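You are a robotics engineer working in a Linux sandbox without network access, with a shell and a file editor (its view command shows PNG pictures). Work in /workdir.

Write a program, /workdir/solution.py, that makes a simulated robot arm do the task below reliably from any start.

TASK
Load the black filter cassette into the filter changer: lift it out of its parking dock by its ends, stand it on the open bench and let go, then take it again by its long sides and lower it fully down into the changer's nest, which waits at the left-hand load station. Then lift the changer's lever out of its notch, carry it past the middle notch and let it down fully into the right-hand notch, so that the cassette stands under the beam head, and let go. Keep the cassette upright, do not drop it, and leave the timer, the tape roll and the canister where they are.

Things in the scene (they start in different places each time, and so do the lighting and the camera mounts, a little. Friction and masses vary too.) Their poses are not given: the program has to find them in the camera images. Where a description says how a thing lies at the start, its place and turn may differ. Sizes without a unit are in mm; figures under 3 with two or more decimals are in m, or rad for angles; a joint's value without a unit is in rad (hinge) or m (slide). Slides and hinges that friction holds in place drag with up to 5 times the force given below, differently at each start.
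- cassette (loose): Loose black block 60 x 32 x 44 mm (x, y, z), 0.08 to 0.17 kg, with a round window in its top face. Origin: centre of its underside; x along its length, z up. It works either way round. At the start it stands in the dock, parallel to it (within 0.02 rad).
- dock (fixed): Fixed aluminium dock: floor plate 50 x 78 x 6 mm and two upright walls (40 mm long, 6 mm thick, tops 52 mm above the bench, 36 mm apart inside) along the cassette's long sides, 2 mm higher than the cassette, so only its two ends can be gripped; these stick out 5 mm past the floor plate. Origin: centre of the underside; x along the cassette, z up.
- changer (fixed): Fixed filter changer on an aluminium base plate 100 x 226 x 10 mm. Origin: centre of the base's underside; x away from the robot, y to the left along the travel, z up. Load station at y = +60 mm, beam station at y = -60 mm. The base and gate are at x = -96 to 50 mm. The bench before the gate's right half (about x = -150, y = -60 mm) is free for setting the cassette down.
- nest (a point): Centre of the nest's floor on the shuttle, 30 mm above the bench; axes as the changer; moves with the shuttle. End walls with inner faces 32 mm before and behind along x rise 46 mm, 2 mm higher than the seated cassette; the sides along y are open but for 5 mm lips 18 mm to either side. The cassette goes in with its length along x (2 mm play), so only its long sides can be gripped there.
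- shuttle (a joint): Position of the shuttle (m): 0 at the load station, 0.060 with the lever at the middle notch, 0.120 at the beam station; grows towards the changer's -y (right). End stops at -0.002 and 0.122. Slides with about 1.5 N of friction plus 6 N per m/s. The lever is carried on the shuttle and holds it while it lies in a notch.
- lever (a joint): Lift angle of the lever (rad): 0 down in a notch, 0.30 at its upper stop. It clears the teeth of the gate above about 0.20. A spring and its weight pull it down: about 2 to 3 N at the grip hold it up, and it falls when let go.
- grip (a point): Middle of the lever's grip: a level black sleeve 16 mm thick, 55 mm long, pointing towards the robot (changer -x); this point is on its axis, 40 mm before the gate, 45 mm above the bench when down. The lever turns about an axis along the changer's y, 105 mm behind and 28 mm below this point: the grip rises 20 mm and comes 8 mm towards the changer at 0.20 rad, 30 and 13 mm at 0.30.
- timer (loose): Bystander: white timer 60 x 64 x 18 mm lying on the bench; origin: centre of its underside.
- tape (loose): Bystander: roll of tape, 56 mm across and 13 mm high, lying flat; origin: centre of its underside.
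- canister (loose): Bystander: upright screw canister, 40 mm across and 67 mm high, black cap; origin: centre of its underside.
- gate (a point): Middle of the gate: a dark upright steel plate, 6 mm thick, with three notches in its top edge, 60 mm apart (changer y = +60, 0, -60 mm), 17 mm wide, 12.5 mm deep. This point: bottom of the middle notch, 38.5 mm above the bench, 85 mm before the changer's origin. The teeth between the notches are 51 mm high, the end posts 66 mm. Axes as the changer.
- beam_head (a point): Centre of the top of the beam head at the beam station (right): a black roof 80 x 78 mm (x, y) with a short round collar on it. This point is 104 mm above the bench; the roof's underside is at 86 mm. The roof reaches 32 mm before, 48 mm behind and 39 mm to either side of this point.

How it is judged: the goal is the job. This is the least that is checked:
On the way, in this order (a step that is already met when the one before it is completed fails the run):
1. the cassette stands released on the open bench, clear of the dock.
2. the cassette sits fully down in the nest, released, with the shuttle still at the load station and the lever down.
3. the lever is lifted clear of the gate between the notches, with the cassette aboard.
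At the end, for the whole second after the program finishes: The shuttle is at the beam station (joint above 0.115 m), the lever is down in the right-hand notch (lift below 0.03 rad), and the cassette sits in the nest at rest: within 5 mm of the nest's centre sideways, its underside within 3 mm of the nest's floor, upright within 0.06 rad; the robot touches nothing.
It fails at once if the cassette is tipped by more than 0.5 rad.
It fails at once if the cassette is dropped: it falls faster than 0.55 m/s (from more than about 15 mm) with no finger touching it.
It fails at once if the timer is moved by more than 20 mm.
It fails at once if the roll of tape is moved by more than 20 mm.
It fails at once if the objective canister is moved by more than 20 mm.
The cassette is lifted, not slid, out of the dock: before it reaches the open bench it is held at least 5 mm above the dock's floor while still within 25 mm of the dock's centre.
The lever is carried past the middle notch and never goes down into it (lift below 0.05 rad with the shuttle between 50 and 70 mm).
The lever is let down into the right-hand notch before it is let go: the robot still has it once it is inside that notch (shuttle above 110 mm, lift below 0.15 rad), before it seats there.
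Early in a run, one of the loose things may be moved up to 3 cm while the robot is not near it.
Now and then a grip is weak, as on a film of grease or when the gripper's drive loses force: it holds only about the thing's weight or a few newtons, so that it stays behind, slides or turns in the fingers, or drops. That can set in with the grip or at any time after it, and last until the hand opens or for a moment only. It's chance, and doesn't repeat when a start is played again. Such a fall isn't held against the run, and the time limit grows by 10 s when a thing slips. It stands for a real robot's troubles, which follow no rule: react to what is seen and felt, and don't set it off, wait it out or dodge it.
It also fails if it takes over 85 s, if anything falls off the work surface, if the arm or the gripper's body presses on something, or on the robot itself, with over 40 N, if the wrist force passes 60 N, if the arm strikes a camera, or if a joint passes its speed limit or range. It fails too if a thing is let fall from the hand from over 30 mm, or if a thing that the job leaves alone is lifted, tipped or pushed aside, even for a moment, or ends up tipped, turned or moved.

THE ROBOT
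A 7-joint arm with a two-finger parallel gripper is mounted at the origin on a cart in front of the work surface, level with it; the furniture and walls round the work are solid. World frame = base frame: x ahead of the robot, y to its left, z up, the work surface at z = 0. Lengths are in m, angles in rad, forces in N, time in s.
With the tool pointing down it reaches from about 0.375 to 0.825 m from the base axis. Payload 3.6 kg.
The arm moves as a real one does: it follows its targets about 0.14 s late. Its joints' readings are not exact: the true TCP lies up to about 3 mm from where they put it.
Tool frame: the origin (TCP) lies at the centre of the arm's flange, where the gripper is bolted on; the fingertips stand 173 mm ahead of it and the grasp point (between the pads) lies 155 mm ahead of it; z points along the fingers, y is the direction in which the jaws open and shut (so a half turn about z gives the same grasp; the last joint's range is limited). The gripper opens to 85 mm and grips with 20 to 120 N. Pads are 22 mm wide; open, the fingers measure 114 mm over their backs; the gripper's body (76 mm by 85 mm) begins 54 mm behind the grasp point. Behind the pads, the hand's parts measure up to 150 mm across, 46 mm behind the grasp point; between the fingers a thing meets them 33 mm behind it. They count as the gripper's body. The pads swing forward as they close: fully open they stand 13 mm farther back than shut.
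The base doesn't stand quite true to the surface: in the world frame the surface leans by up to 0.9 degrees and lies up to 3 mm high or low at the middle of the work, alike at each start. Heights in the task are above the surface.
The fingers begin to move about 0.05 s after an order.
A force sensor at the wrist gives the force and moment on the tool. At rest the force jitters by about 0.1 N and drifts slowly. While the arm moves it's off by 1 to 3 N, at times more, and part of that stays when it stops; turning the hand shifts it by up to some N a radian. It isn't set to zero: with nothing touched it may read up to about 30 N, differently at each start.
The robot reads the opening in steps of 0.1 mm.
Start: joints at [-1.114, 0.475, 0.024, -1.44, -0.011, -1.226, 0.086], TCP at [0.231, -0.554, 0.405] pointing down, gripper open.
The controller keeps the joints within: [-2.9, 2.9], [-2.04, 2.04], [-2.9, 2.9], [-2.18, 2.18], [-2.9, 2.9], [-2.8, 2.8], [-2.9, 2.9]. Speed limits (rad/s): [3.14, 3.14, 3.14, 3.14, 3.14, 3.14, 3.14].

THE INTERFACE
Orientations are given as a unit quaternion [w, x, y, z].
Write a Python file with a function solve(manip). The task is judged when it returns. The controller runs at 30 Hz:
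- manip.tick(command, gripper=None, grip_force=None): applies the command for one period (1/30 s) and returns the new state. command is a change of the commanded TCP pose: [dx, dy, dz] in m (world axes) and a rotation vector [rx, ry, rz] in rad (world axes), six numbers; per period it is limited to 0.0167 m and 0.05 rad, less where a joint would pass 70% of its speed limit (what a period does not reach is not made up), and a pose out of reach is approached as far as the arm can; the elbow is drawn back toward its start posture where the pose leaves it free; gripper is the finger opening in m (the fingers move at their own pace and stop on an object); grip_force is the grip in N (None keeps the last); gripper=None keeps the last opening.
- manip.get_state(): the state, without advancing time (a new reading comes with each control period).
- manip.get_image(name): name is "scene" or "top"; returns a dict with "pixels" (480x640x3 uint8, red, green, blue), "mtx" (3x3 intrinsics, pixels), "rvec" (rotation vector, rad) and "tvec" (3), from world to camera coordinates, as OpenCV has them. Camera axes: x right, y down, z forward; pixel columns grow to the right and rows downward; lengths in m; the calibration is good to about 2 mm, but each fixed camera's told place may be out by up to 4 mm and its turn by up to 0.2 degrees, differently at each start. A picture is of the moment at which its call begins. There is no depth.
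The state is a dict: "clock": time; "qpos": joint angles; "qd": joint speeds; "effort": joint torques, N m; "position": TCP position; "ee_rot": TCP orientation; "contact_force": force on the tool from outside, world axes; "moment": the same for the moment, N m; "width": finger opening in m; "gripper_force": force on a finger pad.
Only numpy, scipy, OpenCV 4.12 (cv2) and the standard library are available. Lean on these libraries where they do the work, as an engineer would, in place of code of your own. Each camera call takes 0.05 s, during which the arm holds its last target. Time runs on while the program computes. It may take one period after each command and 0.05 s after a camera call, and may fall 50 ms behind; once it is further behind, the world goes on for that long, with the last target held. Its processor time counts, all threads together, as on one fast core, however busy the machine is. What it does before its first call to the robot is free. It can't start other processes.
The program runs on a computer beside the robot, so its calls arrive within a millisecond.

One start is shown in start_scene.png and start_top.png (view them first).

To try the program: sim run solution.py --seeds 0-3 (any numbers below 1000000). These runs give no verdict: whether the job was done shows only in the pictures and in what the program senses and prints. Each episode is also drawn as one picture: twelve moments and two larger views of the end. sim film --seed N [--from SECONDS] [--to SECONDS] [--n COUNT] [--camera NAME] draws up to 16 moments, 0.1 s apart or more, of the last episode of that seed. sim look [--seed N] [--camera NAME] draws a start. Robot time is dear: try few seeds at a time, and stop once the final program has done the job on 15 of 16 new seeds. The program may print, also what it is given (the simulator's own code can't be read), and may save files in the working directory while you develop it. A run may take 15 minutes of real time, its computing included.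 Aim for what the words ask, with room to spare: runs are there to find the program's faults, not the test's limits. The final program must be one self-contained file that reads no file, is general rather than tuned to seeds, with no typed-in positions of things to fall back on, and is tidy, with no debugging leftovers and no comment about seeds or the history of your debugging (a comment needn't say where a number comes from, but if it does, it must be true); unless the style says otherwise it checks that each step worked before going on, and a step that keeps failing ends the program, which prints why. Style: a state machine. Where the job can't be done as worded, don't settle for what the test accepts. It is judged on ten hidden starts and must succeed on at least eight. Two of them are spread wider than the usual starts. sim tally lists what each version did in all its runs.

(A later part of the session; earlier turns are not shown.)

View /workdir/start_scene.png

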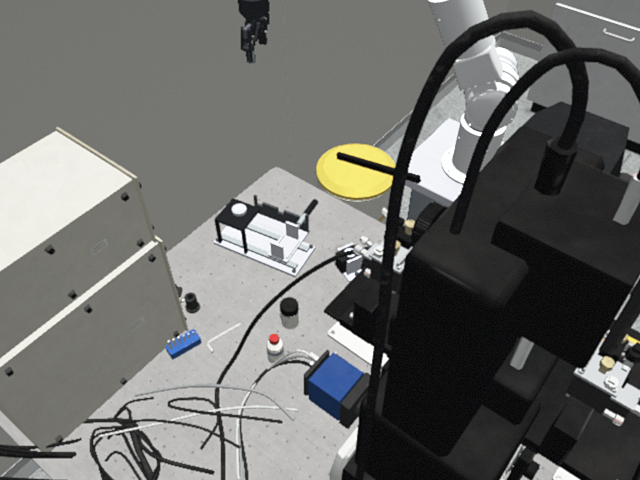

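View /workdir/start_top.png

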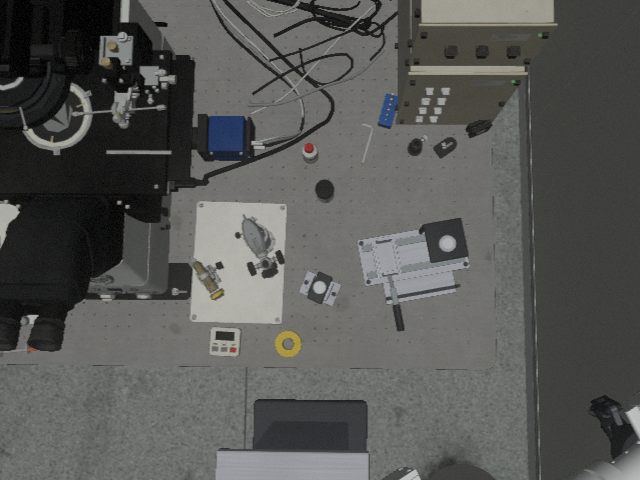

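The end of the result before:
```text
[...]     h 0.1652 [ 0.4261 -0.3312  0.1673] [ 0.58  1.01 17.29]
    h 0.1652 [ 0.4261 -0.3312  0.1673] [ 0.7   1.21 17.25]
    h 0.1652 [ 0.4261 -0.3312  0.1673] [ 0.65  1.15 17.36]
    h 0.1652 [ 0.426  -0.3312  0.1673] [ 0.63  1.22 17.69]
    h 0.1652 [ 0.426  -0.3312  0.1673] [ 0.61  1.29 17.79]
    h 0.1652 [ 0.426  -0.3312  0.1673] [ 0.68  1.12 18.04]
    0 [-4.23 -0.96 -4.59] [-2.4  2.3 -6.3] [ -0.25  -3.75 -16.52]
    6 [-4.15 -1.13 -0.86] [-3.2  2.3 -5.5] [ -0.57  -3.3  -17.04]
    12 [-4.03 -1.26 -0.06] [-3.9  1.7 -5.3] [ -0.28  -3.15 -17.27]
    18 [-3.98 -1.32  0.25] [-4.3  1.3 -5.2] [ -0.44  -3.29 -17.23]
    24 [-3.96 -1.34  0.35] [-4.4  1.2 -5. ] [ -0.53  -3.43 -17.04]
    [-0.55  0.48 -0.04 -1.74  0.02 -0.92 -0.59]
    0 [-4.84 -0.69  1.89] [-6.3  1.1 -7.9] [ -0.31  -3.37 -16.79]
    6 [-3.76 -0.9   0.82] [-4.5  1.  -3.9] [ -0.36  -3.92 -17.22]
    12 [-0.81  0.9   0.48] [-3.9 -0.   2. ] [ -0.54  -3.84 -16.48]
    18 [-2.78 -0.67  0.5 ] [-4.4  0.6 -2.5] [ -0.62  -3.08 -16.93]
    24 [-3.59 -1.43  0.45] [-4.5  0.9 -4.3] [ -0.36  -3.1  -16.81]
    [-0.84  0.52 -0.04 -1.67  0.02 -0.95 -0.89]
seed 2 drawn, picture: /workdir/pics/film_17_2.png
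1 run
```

```bash
cd /workdir; python3 - <<'E'
import pickle,numpy as np
np.set_printoptions(suppress=True,linewidth=200)
L=pickle.load(open('data/log.pkl','rb'))
for i,(s,p) in enumerate(L):
    if (i<90 and i%3==0) or (i>len(L)-120 and i%2==0):print(round(s['clock'],3),(p*1e3).round(1),((s['position']-p)*1e3).round(1),s['contact_force'].round(1),s['moment'].round(2),s['qd'].round(2))
import cv2
a=[pickle.load(open('data/p%d.pkl'%i,'rb')) for i in(1,2)]
cv2.imwrite('a.png',np.vstack([np.hstack([d[n]['pixels'][...,::-1] for n in('top','scene')]) for d in a]))
E
```

View /workdir/a.png

View /workdir/pics/film_17_2.png

```text
0.033 [ 235.3 -552.3  404.3] [0.1 0.  0. ] [ -0.2  -4.3 -16.9] [ 0.13 -0.28  0.06] [-0. -0. -0.  0. -0.  0. -0.]
0.133 [ 235.8 -551.7  404. ] [-0.5 -0.6  0.3] [  0.   -4.2 -17.2] [ 0.12 -0.28  0.06] [ 0. -0.  0.  0. -0.  0. -0.]
0.233 [ 237.8 -549.4  402.9] [-2.6 -2.9  1.7] [ -0.3  -4.4 -17.2] [ 0.11 -0.27  0.07] [ 0.   -0.01  0.    0.   -0.01 -0.   -0.04]
0.333 [ 242.2 -544.4  400.6] [-7.2 -7.4  4.5] [ -0.4  -4.8 -16.9] [ 0.09 -0.25  0.06] [ 0.02 -0.03  0.   -0.08 -0.02  0.05 -0.09]
0.433 [ 249.2 -536.4  396.8] [-13.3 -11.9   5.8] [ -0.7  -4.9 -17.5] [ 0.11 -0.24  0.06] [ 0.03 -0.05  0.05 -0.17 -0.03  0.1  -0.16]
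0.533 [ 259.  -525.2  391.6] [-20.1 -17.    7.3] [ -1.3  -5.1 -16.7] [ 0.09 -0.16  0.06] [ 0.13 -0.08  0.04 -0.24 -0.05  0.14 -0.23]
0.633 [ 271.4 -511.   384.9] [-21.5 -20.1   8.8] [ -0.6  -3.  -17. ] [ 0.16 -0.31  0.06] [ 0.23 -0.09  0.13 -0.3  -0.04  0.23 -0.31]
0.733 [ 286.2 -494.2  377. ] [-21.8 -22.5  10.5] [ -0.2  -5.  -16.9] [ 0.15 -0.24  0.05] [ 0.25 -0.1   0.14 -0.34 -0.07  0.24 -0.39]
0.833 [ 302.8 -475.3  368.1] [-23.2 -24.9  12. ] [ -0.2  -4.9 -16.5] [ 0.17 -0.23  0.05] [ 0.27 -0.1   0.17 -0.37 -0.08  0.27 -0.44]
0.933 [ 320.5 -455.   358.6] [-24.7 -26.9  13. ] [ -0.9  -4.7 -16.8] [ 0.2  -0.21  0.04] [ 0.29 -0.09  0.19 -0.38 -0.09  0.29 -0.48]
1.033 [ 338.7 -434.2  348.9] [-25.6 -27.9  13.6] [ -0.1  -4.  -16.4] [ 0.21 -0.19  0.04] [ 0.33 -0.06  0.2  -0.37 -0.1   0.29 -0.5 ]
1.133 [ 356.7 -413.7  339.3] [-25.  -27.4  13.7] [ -0.2  -4.9 -15.9] [ 0.23 -0.17  0.04] [ 0.36 -0.04  0.21 -0.34 -0.11  0.29 -0.49]
1.233 [ 373.7 -394.3  330.1] [-23.7 -25.9  13.2] [ -1.   -4.6 -16.7] [ 0.25 -0.15  0.02] [ 0.33 -0.    0.2  -0.29 -0.11  0.27 -0.47]
1.333 [ 389.1 -376.7  321.9] [-22.2 -23.6  12.8] [  0.1  -4.5 -18.7] [ 0.28 -0.15  0.01] [ 0.33 -0.    0.18 -0.23 -0.11  0.24 -0.43]
1.433 [ 402.4 -361.5  314.8] [-19.9 -20.3  13.2] [  0.3  -3.6 -18.2] [ 0.3  -0.12  0.02] [ 0.31  0.01  0.15 -0.17 -0.1   0.2  -0.38]
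1.533 [ 413.1 -349.3  309. ] [-16.9 -16.4  12.4] [  0.3  -2.6 -18.7] [ 0.3  -0.11  0.01] [ 0.27  0.05  0.12 -0.13 -0.08  0.17 -0.33]
1.633 [ 421.1 -340.2  304.8] [-13.5 -12.3  10.5] [  0.3  -3.2 -17.4] [ 0.32 -0.1   0.  ] [ 0.23  0.07  0.07 -0.08 -0.07  0.13 -0.26]
1.733 [ 426.3 -334.3  302. ] [-10.6  -8.8   7.5] [ -0.2  -3.2 -17.6] [ 0.31 -0.09 -0.  ] [ 0.18  0.07  0.02 -0.05 -0.04  0.09 -0.2 ]
1.833 [ 429.  -331.1  300.5] [-7.8 -5.6  4.6] [  0.3  -3.3 -17.5] [ 0.31 -0.06 -0.  ] [ 0.13  0.05 -0.   -0.02 -0.01  0.06 -0.15]
1.933 [ 429.9 -330.1  300. ] [-4.9 -2.6  2.5] [ -0.7  -2.8 -17. ] [ 0.32 -0.08 -0.  ] [ 0.1   0.04 -0.05  0.   -0.    0.03 -0.1 ]
2.033 [ 430. -330.  300.] [-4.2 -1.5  1.1] [ -0.3  -3.2 -17. ] [ 0.29 -0.06  0.  ] [ 0.07  0.02 -0.09 -0.    0.04  0.01 -0.06]
2.133 [ 430. -330.  300.] [-4.6 -1.   0.1] [ -0.5  -3.1 -17. ] [ 0.29 -0.06 -0.  ] [ 0.07  0.02 -0.09  0.    0.05  0.   -0.05]
2.233 [ 430. -330.  300.] [-5.2 -0.7 -0.6] [ -0.7  -2.9 -17.2] [ 0.3  -0.03 -0.01] [ 0.06  0.01 -0.09  0.02  0.05 -0.01 -0.04]
2.333 [ 430. -330.  300.] [-4.9 -0.9 -0.4] [ -0.6  -3.1 -16.6] [ 0.29 -0.05 -0.01] [ 0.06  0.01 -0.08  0.03  0.04  0.   -0.04]
2.433 [ 430. -330.  300.] [-4.5 -1.1 -0.1] [ -0.6  -3.3 -16.9] [ 0.29 -0.05 -0.01] [ 0.06  0.01 -0.08  0.02  0.04  0.   -0.04]
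2.533 [ 430. -330.  300.] [-4.3 -1.2  0.1] [ -0.5  -3.1 -17. ] [ 0.29 -0.05 -0.  ] [ 0.06  0.01 -0.08  0.02  0.04 -0.   -0.04]
2.633 [ 430. -330.  300.] [-4.1 -1.2  0.2] [ -0.4  -3.3 -17. ] [ 0.29 -0.05  0.  ] [ 0.05  0.01 -0.07  0.02  0.04  0.   -0.04]
2.733 [ 430. -330.  300.] [-4.  -1.3  0.3] [ -0.3  -3.2 -17.2] [ 0.3  -0.05 -0.  ] [ 0.05  0.01 -0.07  0.02  0.04 -0.   -0.03]
2.833 [ 430. -330.  300.] [-4.  -1.3  0.3] [ -0.5  -3.1 -17. ] [ 0.29 -0.04 -0.  ] [ 0.05  0.01 -0.07  0.02  0.04 -0.   -0.03]
3.033 [ 430. -330.  300.] [-3.9 -1.3  0.4] [ -0.5  -3.3 -17. ] [ 0.29 -0.05  0.  ] [ 0.03  0.01 -0.04  0.01  0.02 -0.   -0.02]
9.2 [ 430.  -330.   165.2] [-4.  -1.2  2.1] [ 0.4 -1.9  0.7] [ 0.58 -0.27  0.  ] [ 0.01  0.   -0.01  0.    0.01  0.   -0.01]
9.267 [ 430.  -330.   165.2] [-4.  -1.2  2. ] [ 0.5 -2.   1.1] [ 0.58 -0.26 -0.  ] [ 0.01  0.   -0.01 -0.    0.01  0.   -0.01]
9.333 [ 430.  -330.   166.4] [-4.  -1.2  0.9] [ 0.4 -2.1  0.5] [ 0.57 -0.27 -0.  ] [ 0.01 -0.   -0.01 -0.    0.01  0.   -0.01]
9.4 [ 430. -330.  170.] [-4.  -1.2 -2.7] [ 0.5 -2.  -0. ] [ 0.57 -0.26 -0.01] [ 0.01 -0.   -0.01  0.    0.01  0.   -0.01]
9.467 [ 430.  -330.   176.9] [-4.1 -1.1 -9.6] [ 2.9 -3.8 -8.1] [ 0.12 -0.68  0.  ] [ 0.   -0.01  0.    0.   -0.01 -0.02  0.18]
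9.533 [ 430.  -330.   187.2] [ -5.6  -0.1 -18.5] [ -0.3  -3.4 -18.1] [ 0.31 -0.03 -0.01] [ 0.   -0.1  -0.01 -0.    0.   -0.28 -0.01]
9.6 [ 430.  -330.   200.5] [ -6.4   0.3 -25.4] [ -0.3  -4.1 -18.6] [ 0.3  -0.03 -0.  ] [ 0.01 -0.22 -0.02  0.07  0.   -0.26 -0.01]
9.667 [ 430.  -330.   215.9] [ -5.7  -0.2 -30.1] [  0.   -2.8 -17.3] [ 0.28 -0.05 -0.01] [ 0.01 -0.29 -0.02  0.09  0.   -0.33  0.  ]
9.733 [ 430.  -330.   232.6] [ -5.   -0.6 -33.5] [  1.3  -5.1 -18.5] [ 0.23 -0.15 -0.01] [ 0.01 -0.34 -0.02  0.12 -0.   -0.44 -0.  ]
9.8 [ 430.  -330.   249.3] [ -4.8  -0.6 -35.2] [ -0.1  -4.1 -17.6] [ 0.29 -0.05 -0.  ] [ 0.01 -0.37 -0.02  0.14  0.   -0.5  -0.  ]
9.867 [ 430.  -330.   264.7] [ -4.6  -0.6 -34.6] [ -0.7  -2.8 -17.5] [ 0.3  -0.05 -0.01] [ 0.01 -0.37 -0.01  0.17 -0.02 -0.52  0.01]
9.933 [ 430. -330.  278.] [ -4.4  -0.7 -31.9] [ -0.5  -4.2 -17.1] [ 0.28 -0.05 -0.  ] [ 0.01 -0.34 -0.01  0.18 -0.02 -0.51  0.01]
10.0 [ 430.  -330.   288.3] [ -4.3  -0.8 -27.3] [ -1.2  -2.9 -15.4] [ 0.28 -0.05 -0.  ] [ 0.01 -0.3  -0.01  0.17 -0.02 -0.46  0.01]
10.067 [ 430.  -330.   295.2] [ -4.3  -0.8 -21.4] [ -0.6  -3.7 -15.3] [ 0.29 -0.05 -0.  ] [ 0.01 -0.24 -0.01  0.15 -0.01 -0.38  0.01]
10.133 [ 430.  -330.   298.8] [ -4.3  -0.8 -15. ] [ -0.3  -3.9 -16.3] [ 0.29 -0.05 -0.  ] [ 0.   -0.17 -0.    0.12 -0.01 -0.29  0.  ]
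10.2 [ 430. -330.  300.] [-4.3 -0.9 -9. ] [ -0.9  -3.8 -16.3] [ 0.29 -0.05 -0.  ] [ 0.   -0.11 -0.    0.09 -0.02 -0.19  0.  ]
10.267 [ 430. -330.  300.] [-4.2 -1.  -4.6] [ -0.3  -3.8 -16.5] [ 0.29 -0.05 -0.  ] [ 0.   -0.06  0.    0.05 -0.01 -0.1   0.  ]
10.333 [ 430. -330.  300.] [-4.2 -1.  -2.4] [ -0.3  -3.3 -16.9] [ 0.29 -0.04 -0.  ] [ 0.   -0.03  0.    0.02 -0.01 -0.05  0.  ]
10.4 [ 430. -330.  300.] [-4.2 -1.1 -1.4] [ -0.7  -3.2 -17. ] [ 0.29 -0.04 -0.  ] [-0.   -0.01  0.    0.01 -0.   -0.02  0.  ]
10.467 [ 430. -330.  300.] [-4.1 -1.1 -0.9] [ -0.6  -3.3 -17. ] [ 0.3  -0.05 -0.  ] [ 0.   -0.01 -0.    0.01 -0.   -0.01  0.  ]
10.533 [ 430. -330.  300.] [-4.1 -1.2 -0.5] [ -0.5  -3.2 -17.2] [ 0.29 -0.05 -0.  ] [-0.   -0.01 -0.    0.   -0.   -0.01 -0.  ]
10.6 [ 430. -330.  300.] [-4.1 -1.2 -0.3] [ -0.6  -3.3 -17. ] [ 0.29 -0.05 -0.01] [ 0. -0.  0.  0. -0. -0. -0.]
10.667 [ 430. -330.  300.] [-4.  -1.3 -0.1] [ -0.3  -3.2 -17.3] [ 0.29 -0.06 -0.  ] [ 0. -0. -0.  0. -0. -0. -0.]
10.733 [ 430. -330.  300.] [-4.  -1.3  0.1] [ -0.5  -3.  -17.1] [ 0.29 -0.05  0.  ] [ 0. -0. -0.  0. -0. -0.  0.]
10.8 [ 430. -330.  300.] [-4.  -1.3  0.2] [ -0.4  -3.2 -16.8] [ 0.29 -0.04 -0.  ] [ 0. -0. -0.  0. -0. -0. -0.]
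10.867 [ 430. -330.  300.] [-4.  -1.3  0.2] [ -0.4  -3.3 -17.2] [ 0.29 -0.05 -0.  ] [ 0. -0.  0.  0.  0. -0.  0.]
10.933 [ 430. -330.  300.] [-4.  -1.3  0.3] [ -0.5  -3.3 -17.1] [ 0.29 -0.05  0.  ] [ 0. -0.  0.  0. -0.  0. -0.]
11.0 [ 430. -330.  300.] [-4.  -1.3  0.3] [ -0.3  -3.2 -17.1] [ 0.29 -0.04 -0.  ] [-0.   -0.   -0.   -0.   -0.    0.   -0.02]
11.067 [ 430. -330.  300.] [-4.  -1.3  0.3] [ -0.5  -3.4 -17. ] [ 0.3  -0.05 -0.  ] [ 0. -0.  0.  0. -0. -0. -0.]
11.133 [ 429.8 -330.2  300. ] [-3.8 -1.1  0.4] [ -0.2  -3.4 -17.2] [ 0.29 -0.04  0.  ] [ 0. -0.  0.  0.  0.  0. -0.]
11.2 [ 428.8 -331.5  300. ] [-2.8  0.2  0.4] [ -0.3  -3.1 -16.8] [ 0.29 -0.05 -0.  ] [-0.   -0.   -0.    0.   -0.   -0.   -0.01]
11.267 [ 426.5 -334.6  300. ] [-0.4  3.2  0.4] [ -0.1  -3.1 -17.1] [ 0.31 -0.06 -0.01] [-0.01  0.    0.    0.    0.    0.   -0.04]
11.333 [ 422.4 -339.9  300. ] [2.8 7.3 0.4] [ -0.6  -2.9 -17.5] [ 0.33 -0.07 -0.  ] [-0.07 -0.   -0.01  0.   -0.   -0.   -0.09]
11.4 [ 416.5 -347.5  300. ] [ 6.1 11.5  0.6] [  0.   -3.  -16.6] [ 0.32 -0.07 -0.01] [-0.15 -0.   -0.01  0.01 -0.    0.   -0.16]
11.467 [ 409.  -357.3  300. ] [ 9.2 15.5  0.9] [  0.3  -2.7 -17. ] [ 0.33 -0.08 -0.  ] [-0.22  0.   -0.02  0.02 -0.   -0.01 -0.24]
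11.533 [ 400.2 -368.8  300. ] [11.9 19.   1.5] [  0.2  -2.7 -17.3] [ 0.32 -0.07  0.  ] [-0.3  -0.   -0.02  0.03  0.01 -0.01 -0.31]
11.6 [ 390.3 -381.6  300. ] [14.1 22.   2.4] [ -0.4  -3.  -17.2] [ 0.32 -0.06  0.  ] [-0.36 -0.   -0.02  0.05  0.02 -0.02 -0.38]
11.667 [ 380. -395.  300.] [15.7 24.   3.3] [ -0.1  -2.6 -17.5] [ 0.32 -0.06  0.  ] [-0.41  0.03 -0.02  0.07  0.02 -0.03 -0.43]
11.733 [ 369.7 -408.4  300. ] [16.4 24.9  3.6] [ -0.2  -2.1 -16.7] [ 0.3  -0.05  0.  ] [-0.44  0.05 -0.02  0.09  0.01 -0.04 -0.44]
11.8 [ 359.8 -421.2  300. ] [16.1 24.5  3.7] [ -1.3  -3.1 -16.3] [ 0.29 -0.04 -0.  ] [-0.45  0.07 -0.02  0.11  0.01 -0.05 -0.46]
11.867 [ 351.  -432.7  300. ] [14.8 22.9  3.7] [  0.2  -4.1 -16.7] [ 0.28 -0.04  0.  ] [-0.44  0.08 -0.01  0.13  0.01 -0.05 -0.44]
11.933 [ 343.5 -442.5  300. ] [12.6 20.2  3.8] [ -0.1  -3.3 -16. ] [ 0.27 -0.04 -0.01] [-0.41  0.08 -0.    0.13  0.01 -0.06 -0.4 ]
12.0 [ 337.6 -450.1  300. ] [ 9.2 16.3  3.8] [ -0.5  -3.9 -16.2] [ 0.28 -0.04 -0.  ] [-0.38  0.08 -0.    0.13  0.   -0.05 -0.34]
12.067 [ 333.5 -455.4  300. ] [ 4.5 11.1  3.8] [ -0.   -3.2 -17.1] [ 0.28 -0.04  0.  ] [-0.35  0.07  0.    0.12  0.   -0.05 -0.27]
12.133 [ 331.2 -458.5  300. ] [-1.4  5.1  3.6] [ -0.9  -4.4 -18. ] [ 0.19  0.03 -0.01] [-0.2   0.07 -0.08  0.09 -0.01 -0.04 -0.19]
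12.2 [ 330.2 -459.8  300. ] [-4.4  1.7  3. ] [ -1.5  -4.5 -16.6] [ 0.23  0.05 -0.  ] [-0.13  0.05  0.08  0.06  0.   -0.05 -0.12]
12.267 [ 330. -460.  300.] [-4.6 -0.   2.2] [ -0.   -3.7 -16.8] [ 0.28 -0.04 -0.01] [-0.05  0.03  0.02  0.04 -0.   -0.01 -0.07]
12.333 [ 330. -460.  300.] [-5.  -1.1  1.6] [ -0.2  -3.4 -17. ] [ 0.28 -0.03  0.  ] [-0.03  0.02  0.01  0.02  0.   -0.   -0.03]
12.4 [ 330. -460.  300.] [-4.8 -1.4  1.2] [ -0.4  -3.3 -16.7] [ 0.28 -0.04 -0.01] [-0.    0.01  0.02  0.   -0.   -0.   -0.01]
12.467 [ 330. -460.  300.] [-4.2 -1.2  0.9] [ -0.5  -3.8 -17. ] [ 0.29 -0.04 -0.  ] [ 0.01  0.    0.01  0.    0.   -0.    0.  ]
12.533 [ 330. -460.  300.] [-3.2 -0.5  0.7] [ -0.5  -3.5 -17.4] [ 0.29 -0.04 -0.  ] [ 0.03  0.    0.01  0.   -0.    0.    0.  ]
12.6 [ 330. -460.  300.] [-1.7  0.5  0.6] [ -0.9  -3.7 -17.3] [ 0.29 -0.04  0.  ] [ 0.05  0.    0.01  0.    0.    0.   -0.  ]
12.667 [ 330. -460.  300.] [-0.4  1.3  0.5] [  0.1  -3.  -16.8] [ 0.32 -0.1  -0.  ] [-0.02  0.    0.01 -0.   -0.    0.02  0.  ]
12.733 [ 330. -460.  300.] [-1.3  0.6  0.5] [ -0.3  -3.4 -16.8] [ 0.28 -0.04 -0.01] [-0.03 -0.    0.    0.   -0.   -0.    0.01]
12.8 [ 330. -460.  300.] [-2.  -0.   0.5] [ -0.3  -2.9 -16.9] [ 0.29 -0.05 -0.01] [-0.03 -0.    0.01  0.   -0.01 -0.    0.01]
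12.867 [ 330. -460.  300.] [-2.6 -0.5  0.5] [ -0.7  -2.8 -16.5] [ 0.29 -0.05 -0.02] [-0.02 -0.    0.01 -0.   -0.01 -0.    0.  ]
12.933 [ 330. -460.  300.] [-3.  -0.8  0.5] [ -0.7  -3.5 -17. ] [ 0.29 -0.04 -0.  ] [-0.02  0.    0.01 -0.   -0.01  0.    0.01]
13.0 [ 330. -460.  300.] [-3.3 -1.1  0.5] [ -0.3  -3.4 -17. ] [ 0.29 -0.05 -0.  ] [-0.01  0.    0.01 -0.   -0.01 -0.    0.  ]
13.067 [ 330. -460.  300.] [-3.5 -1.4  0.5] [ -0.3  -3.2 -17.2] [ 0.29 -0.04 -0.  ] [-0.01 -0.    0.01  0.   -0.   -0.    0.  ]
```

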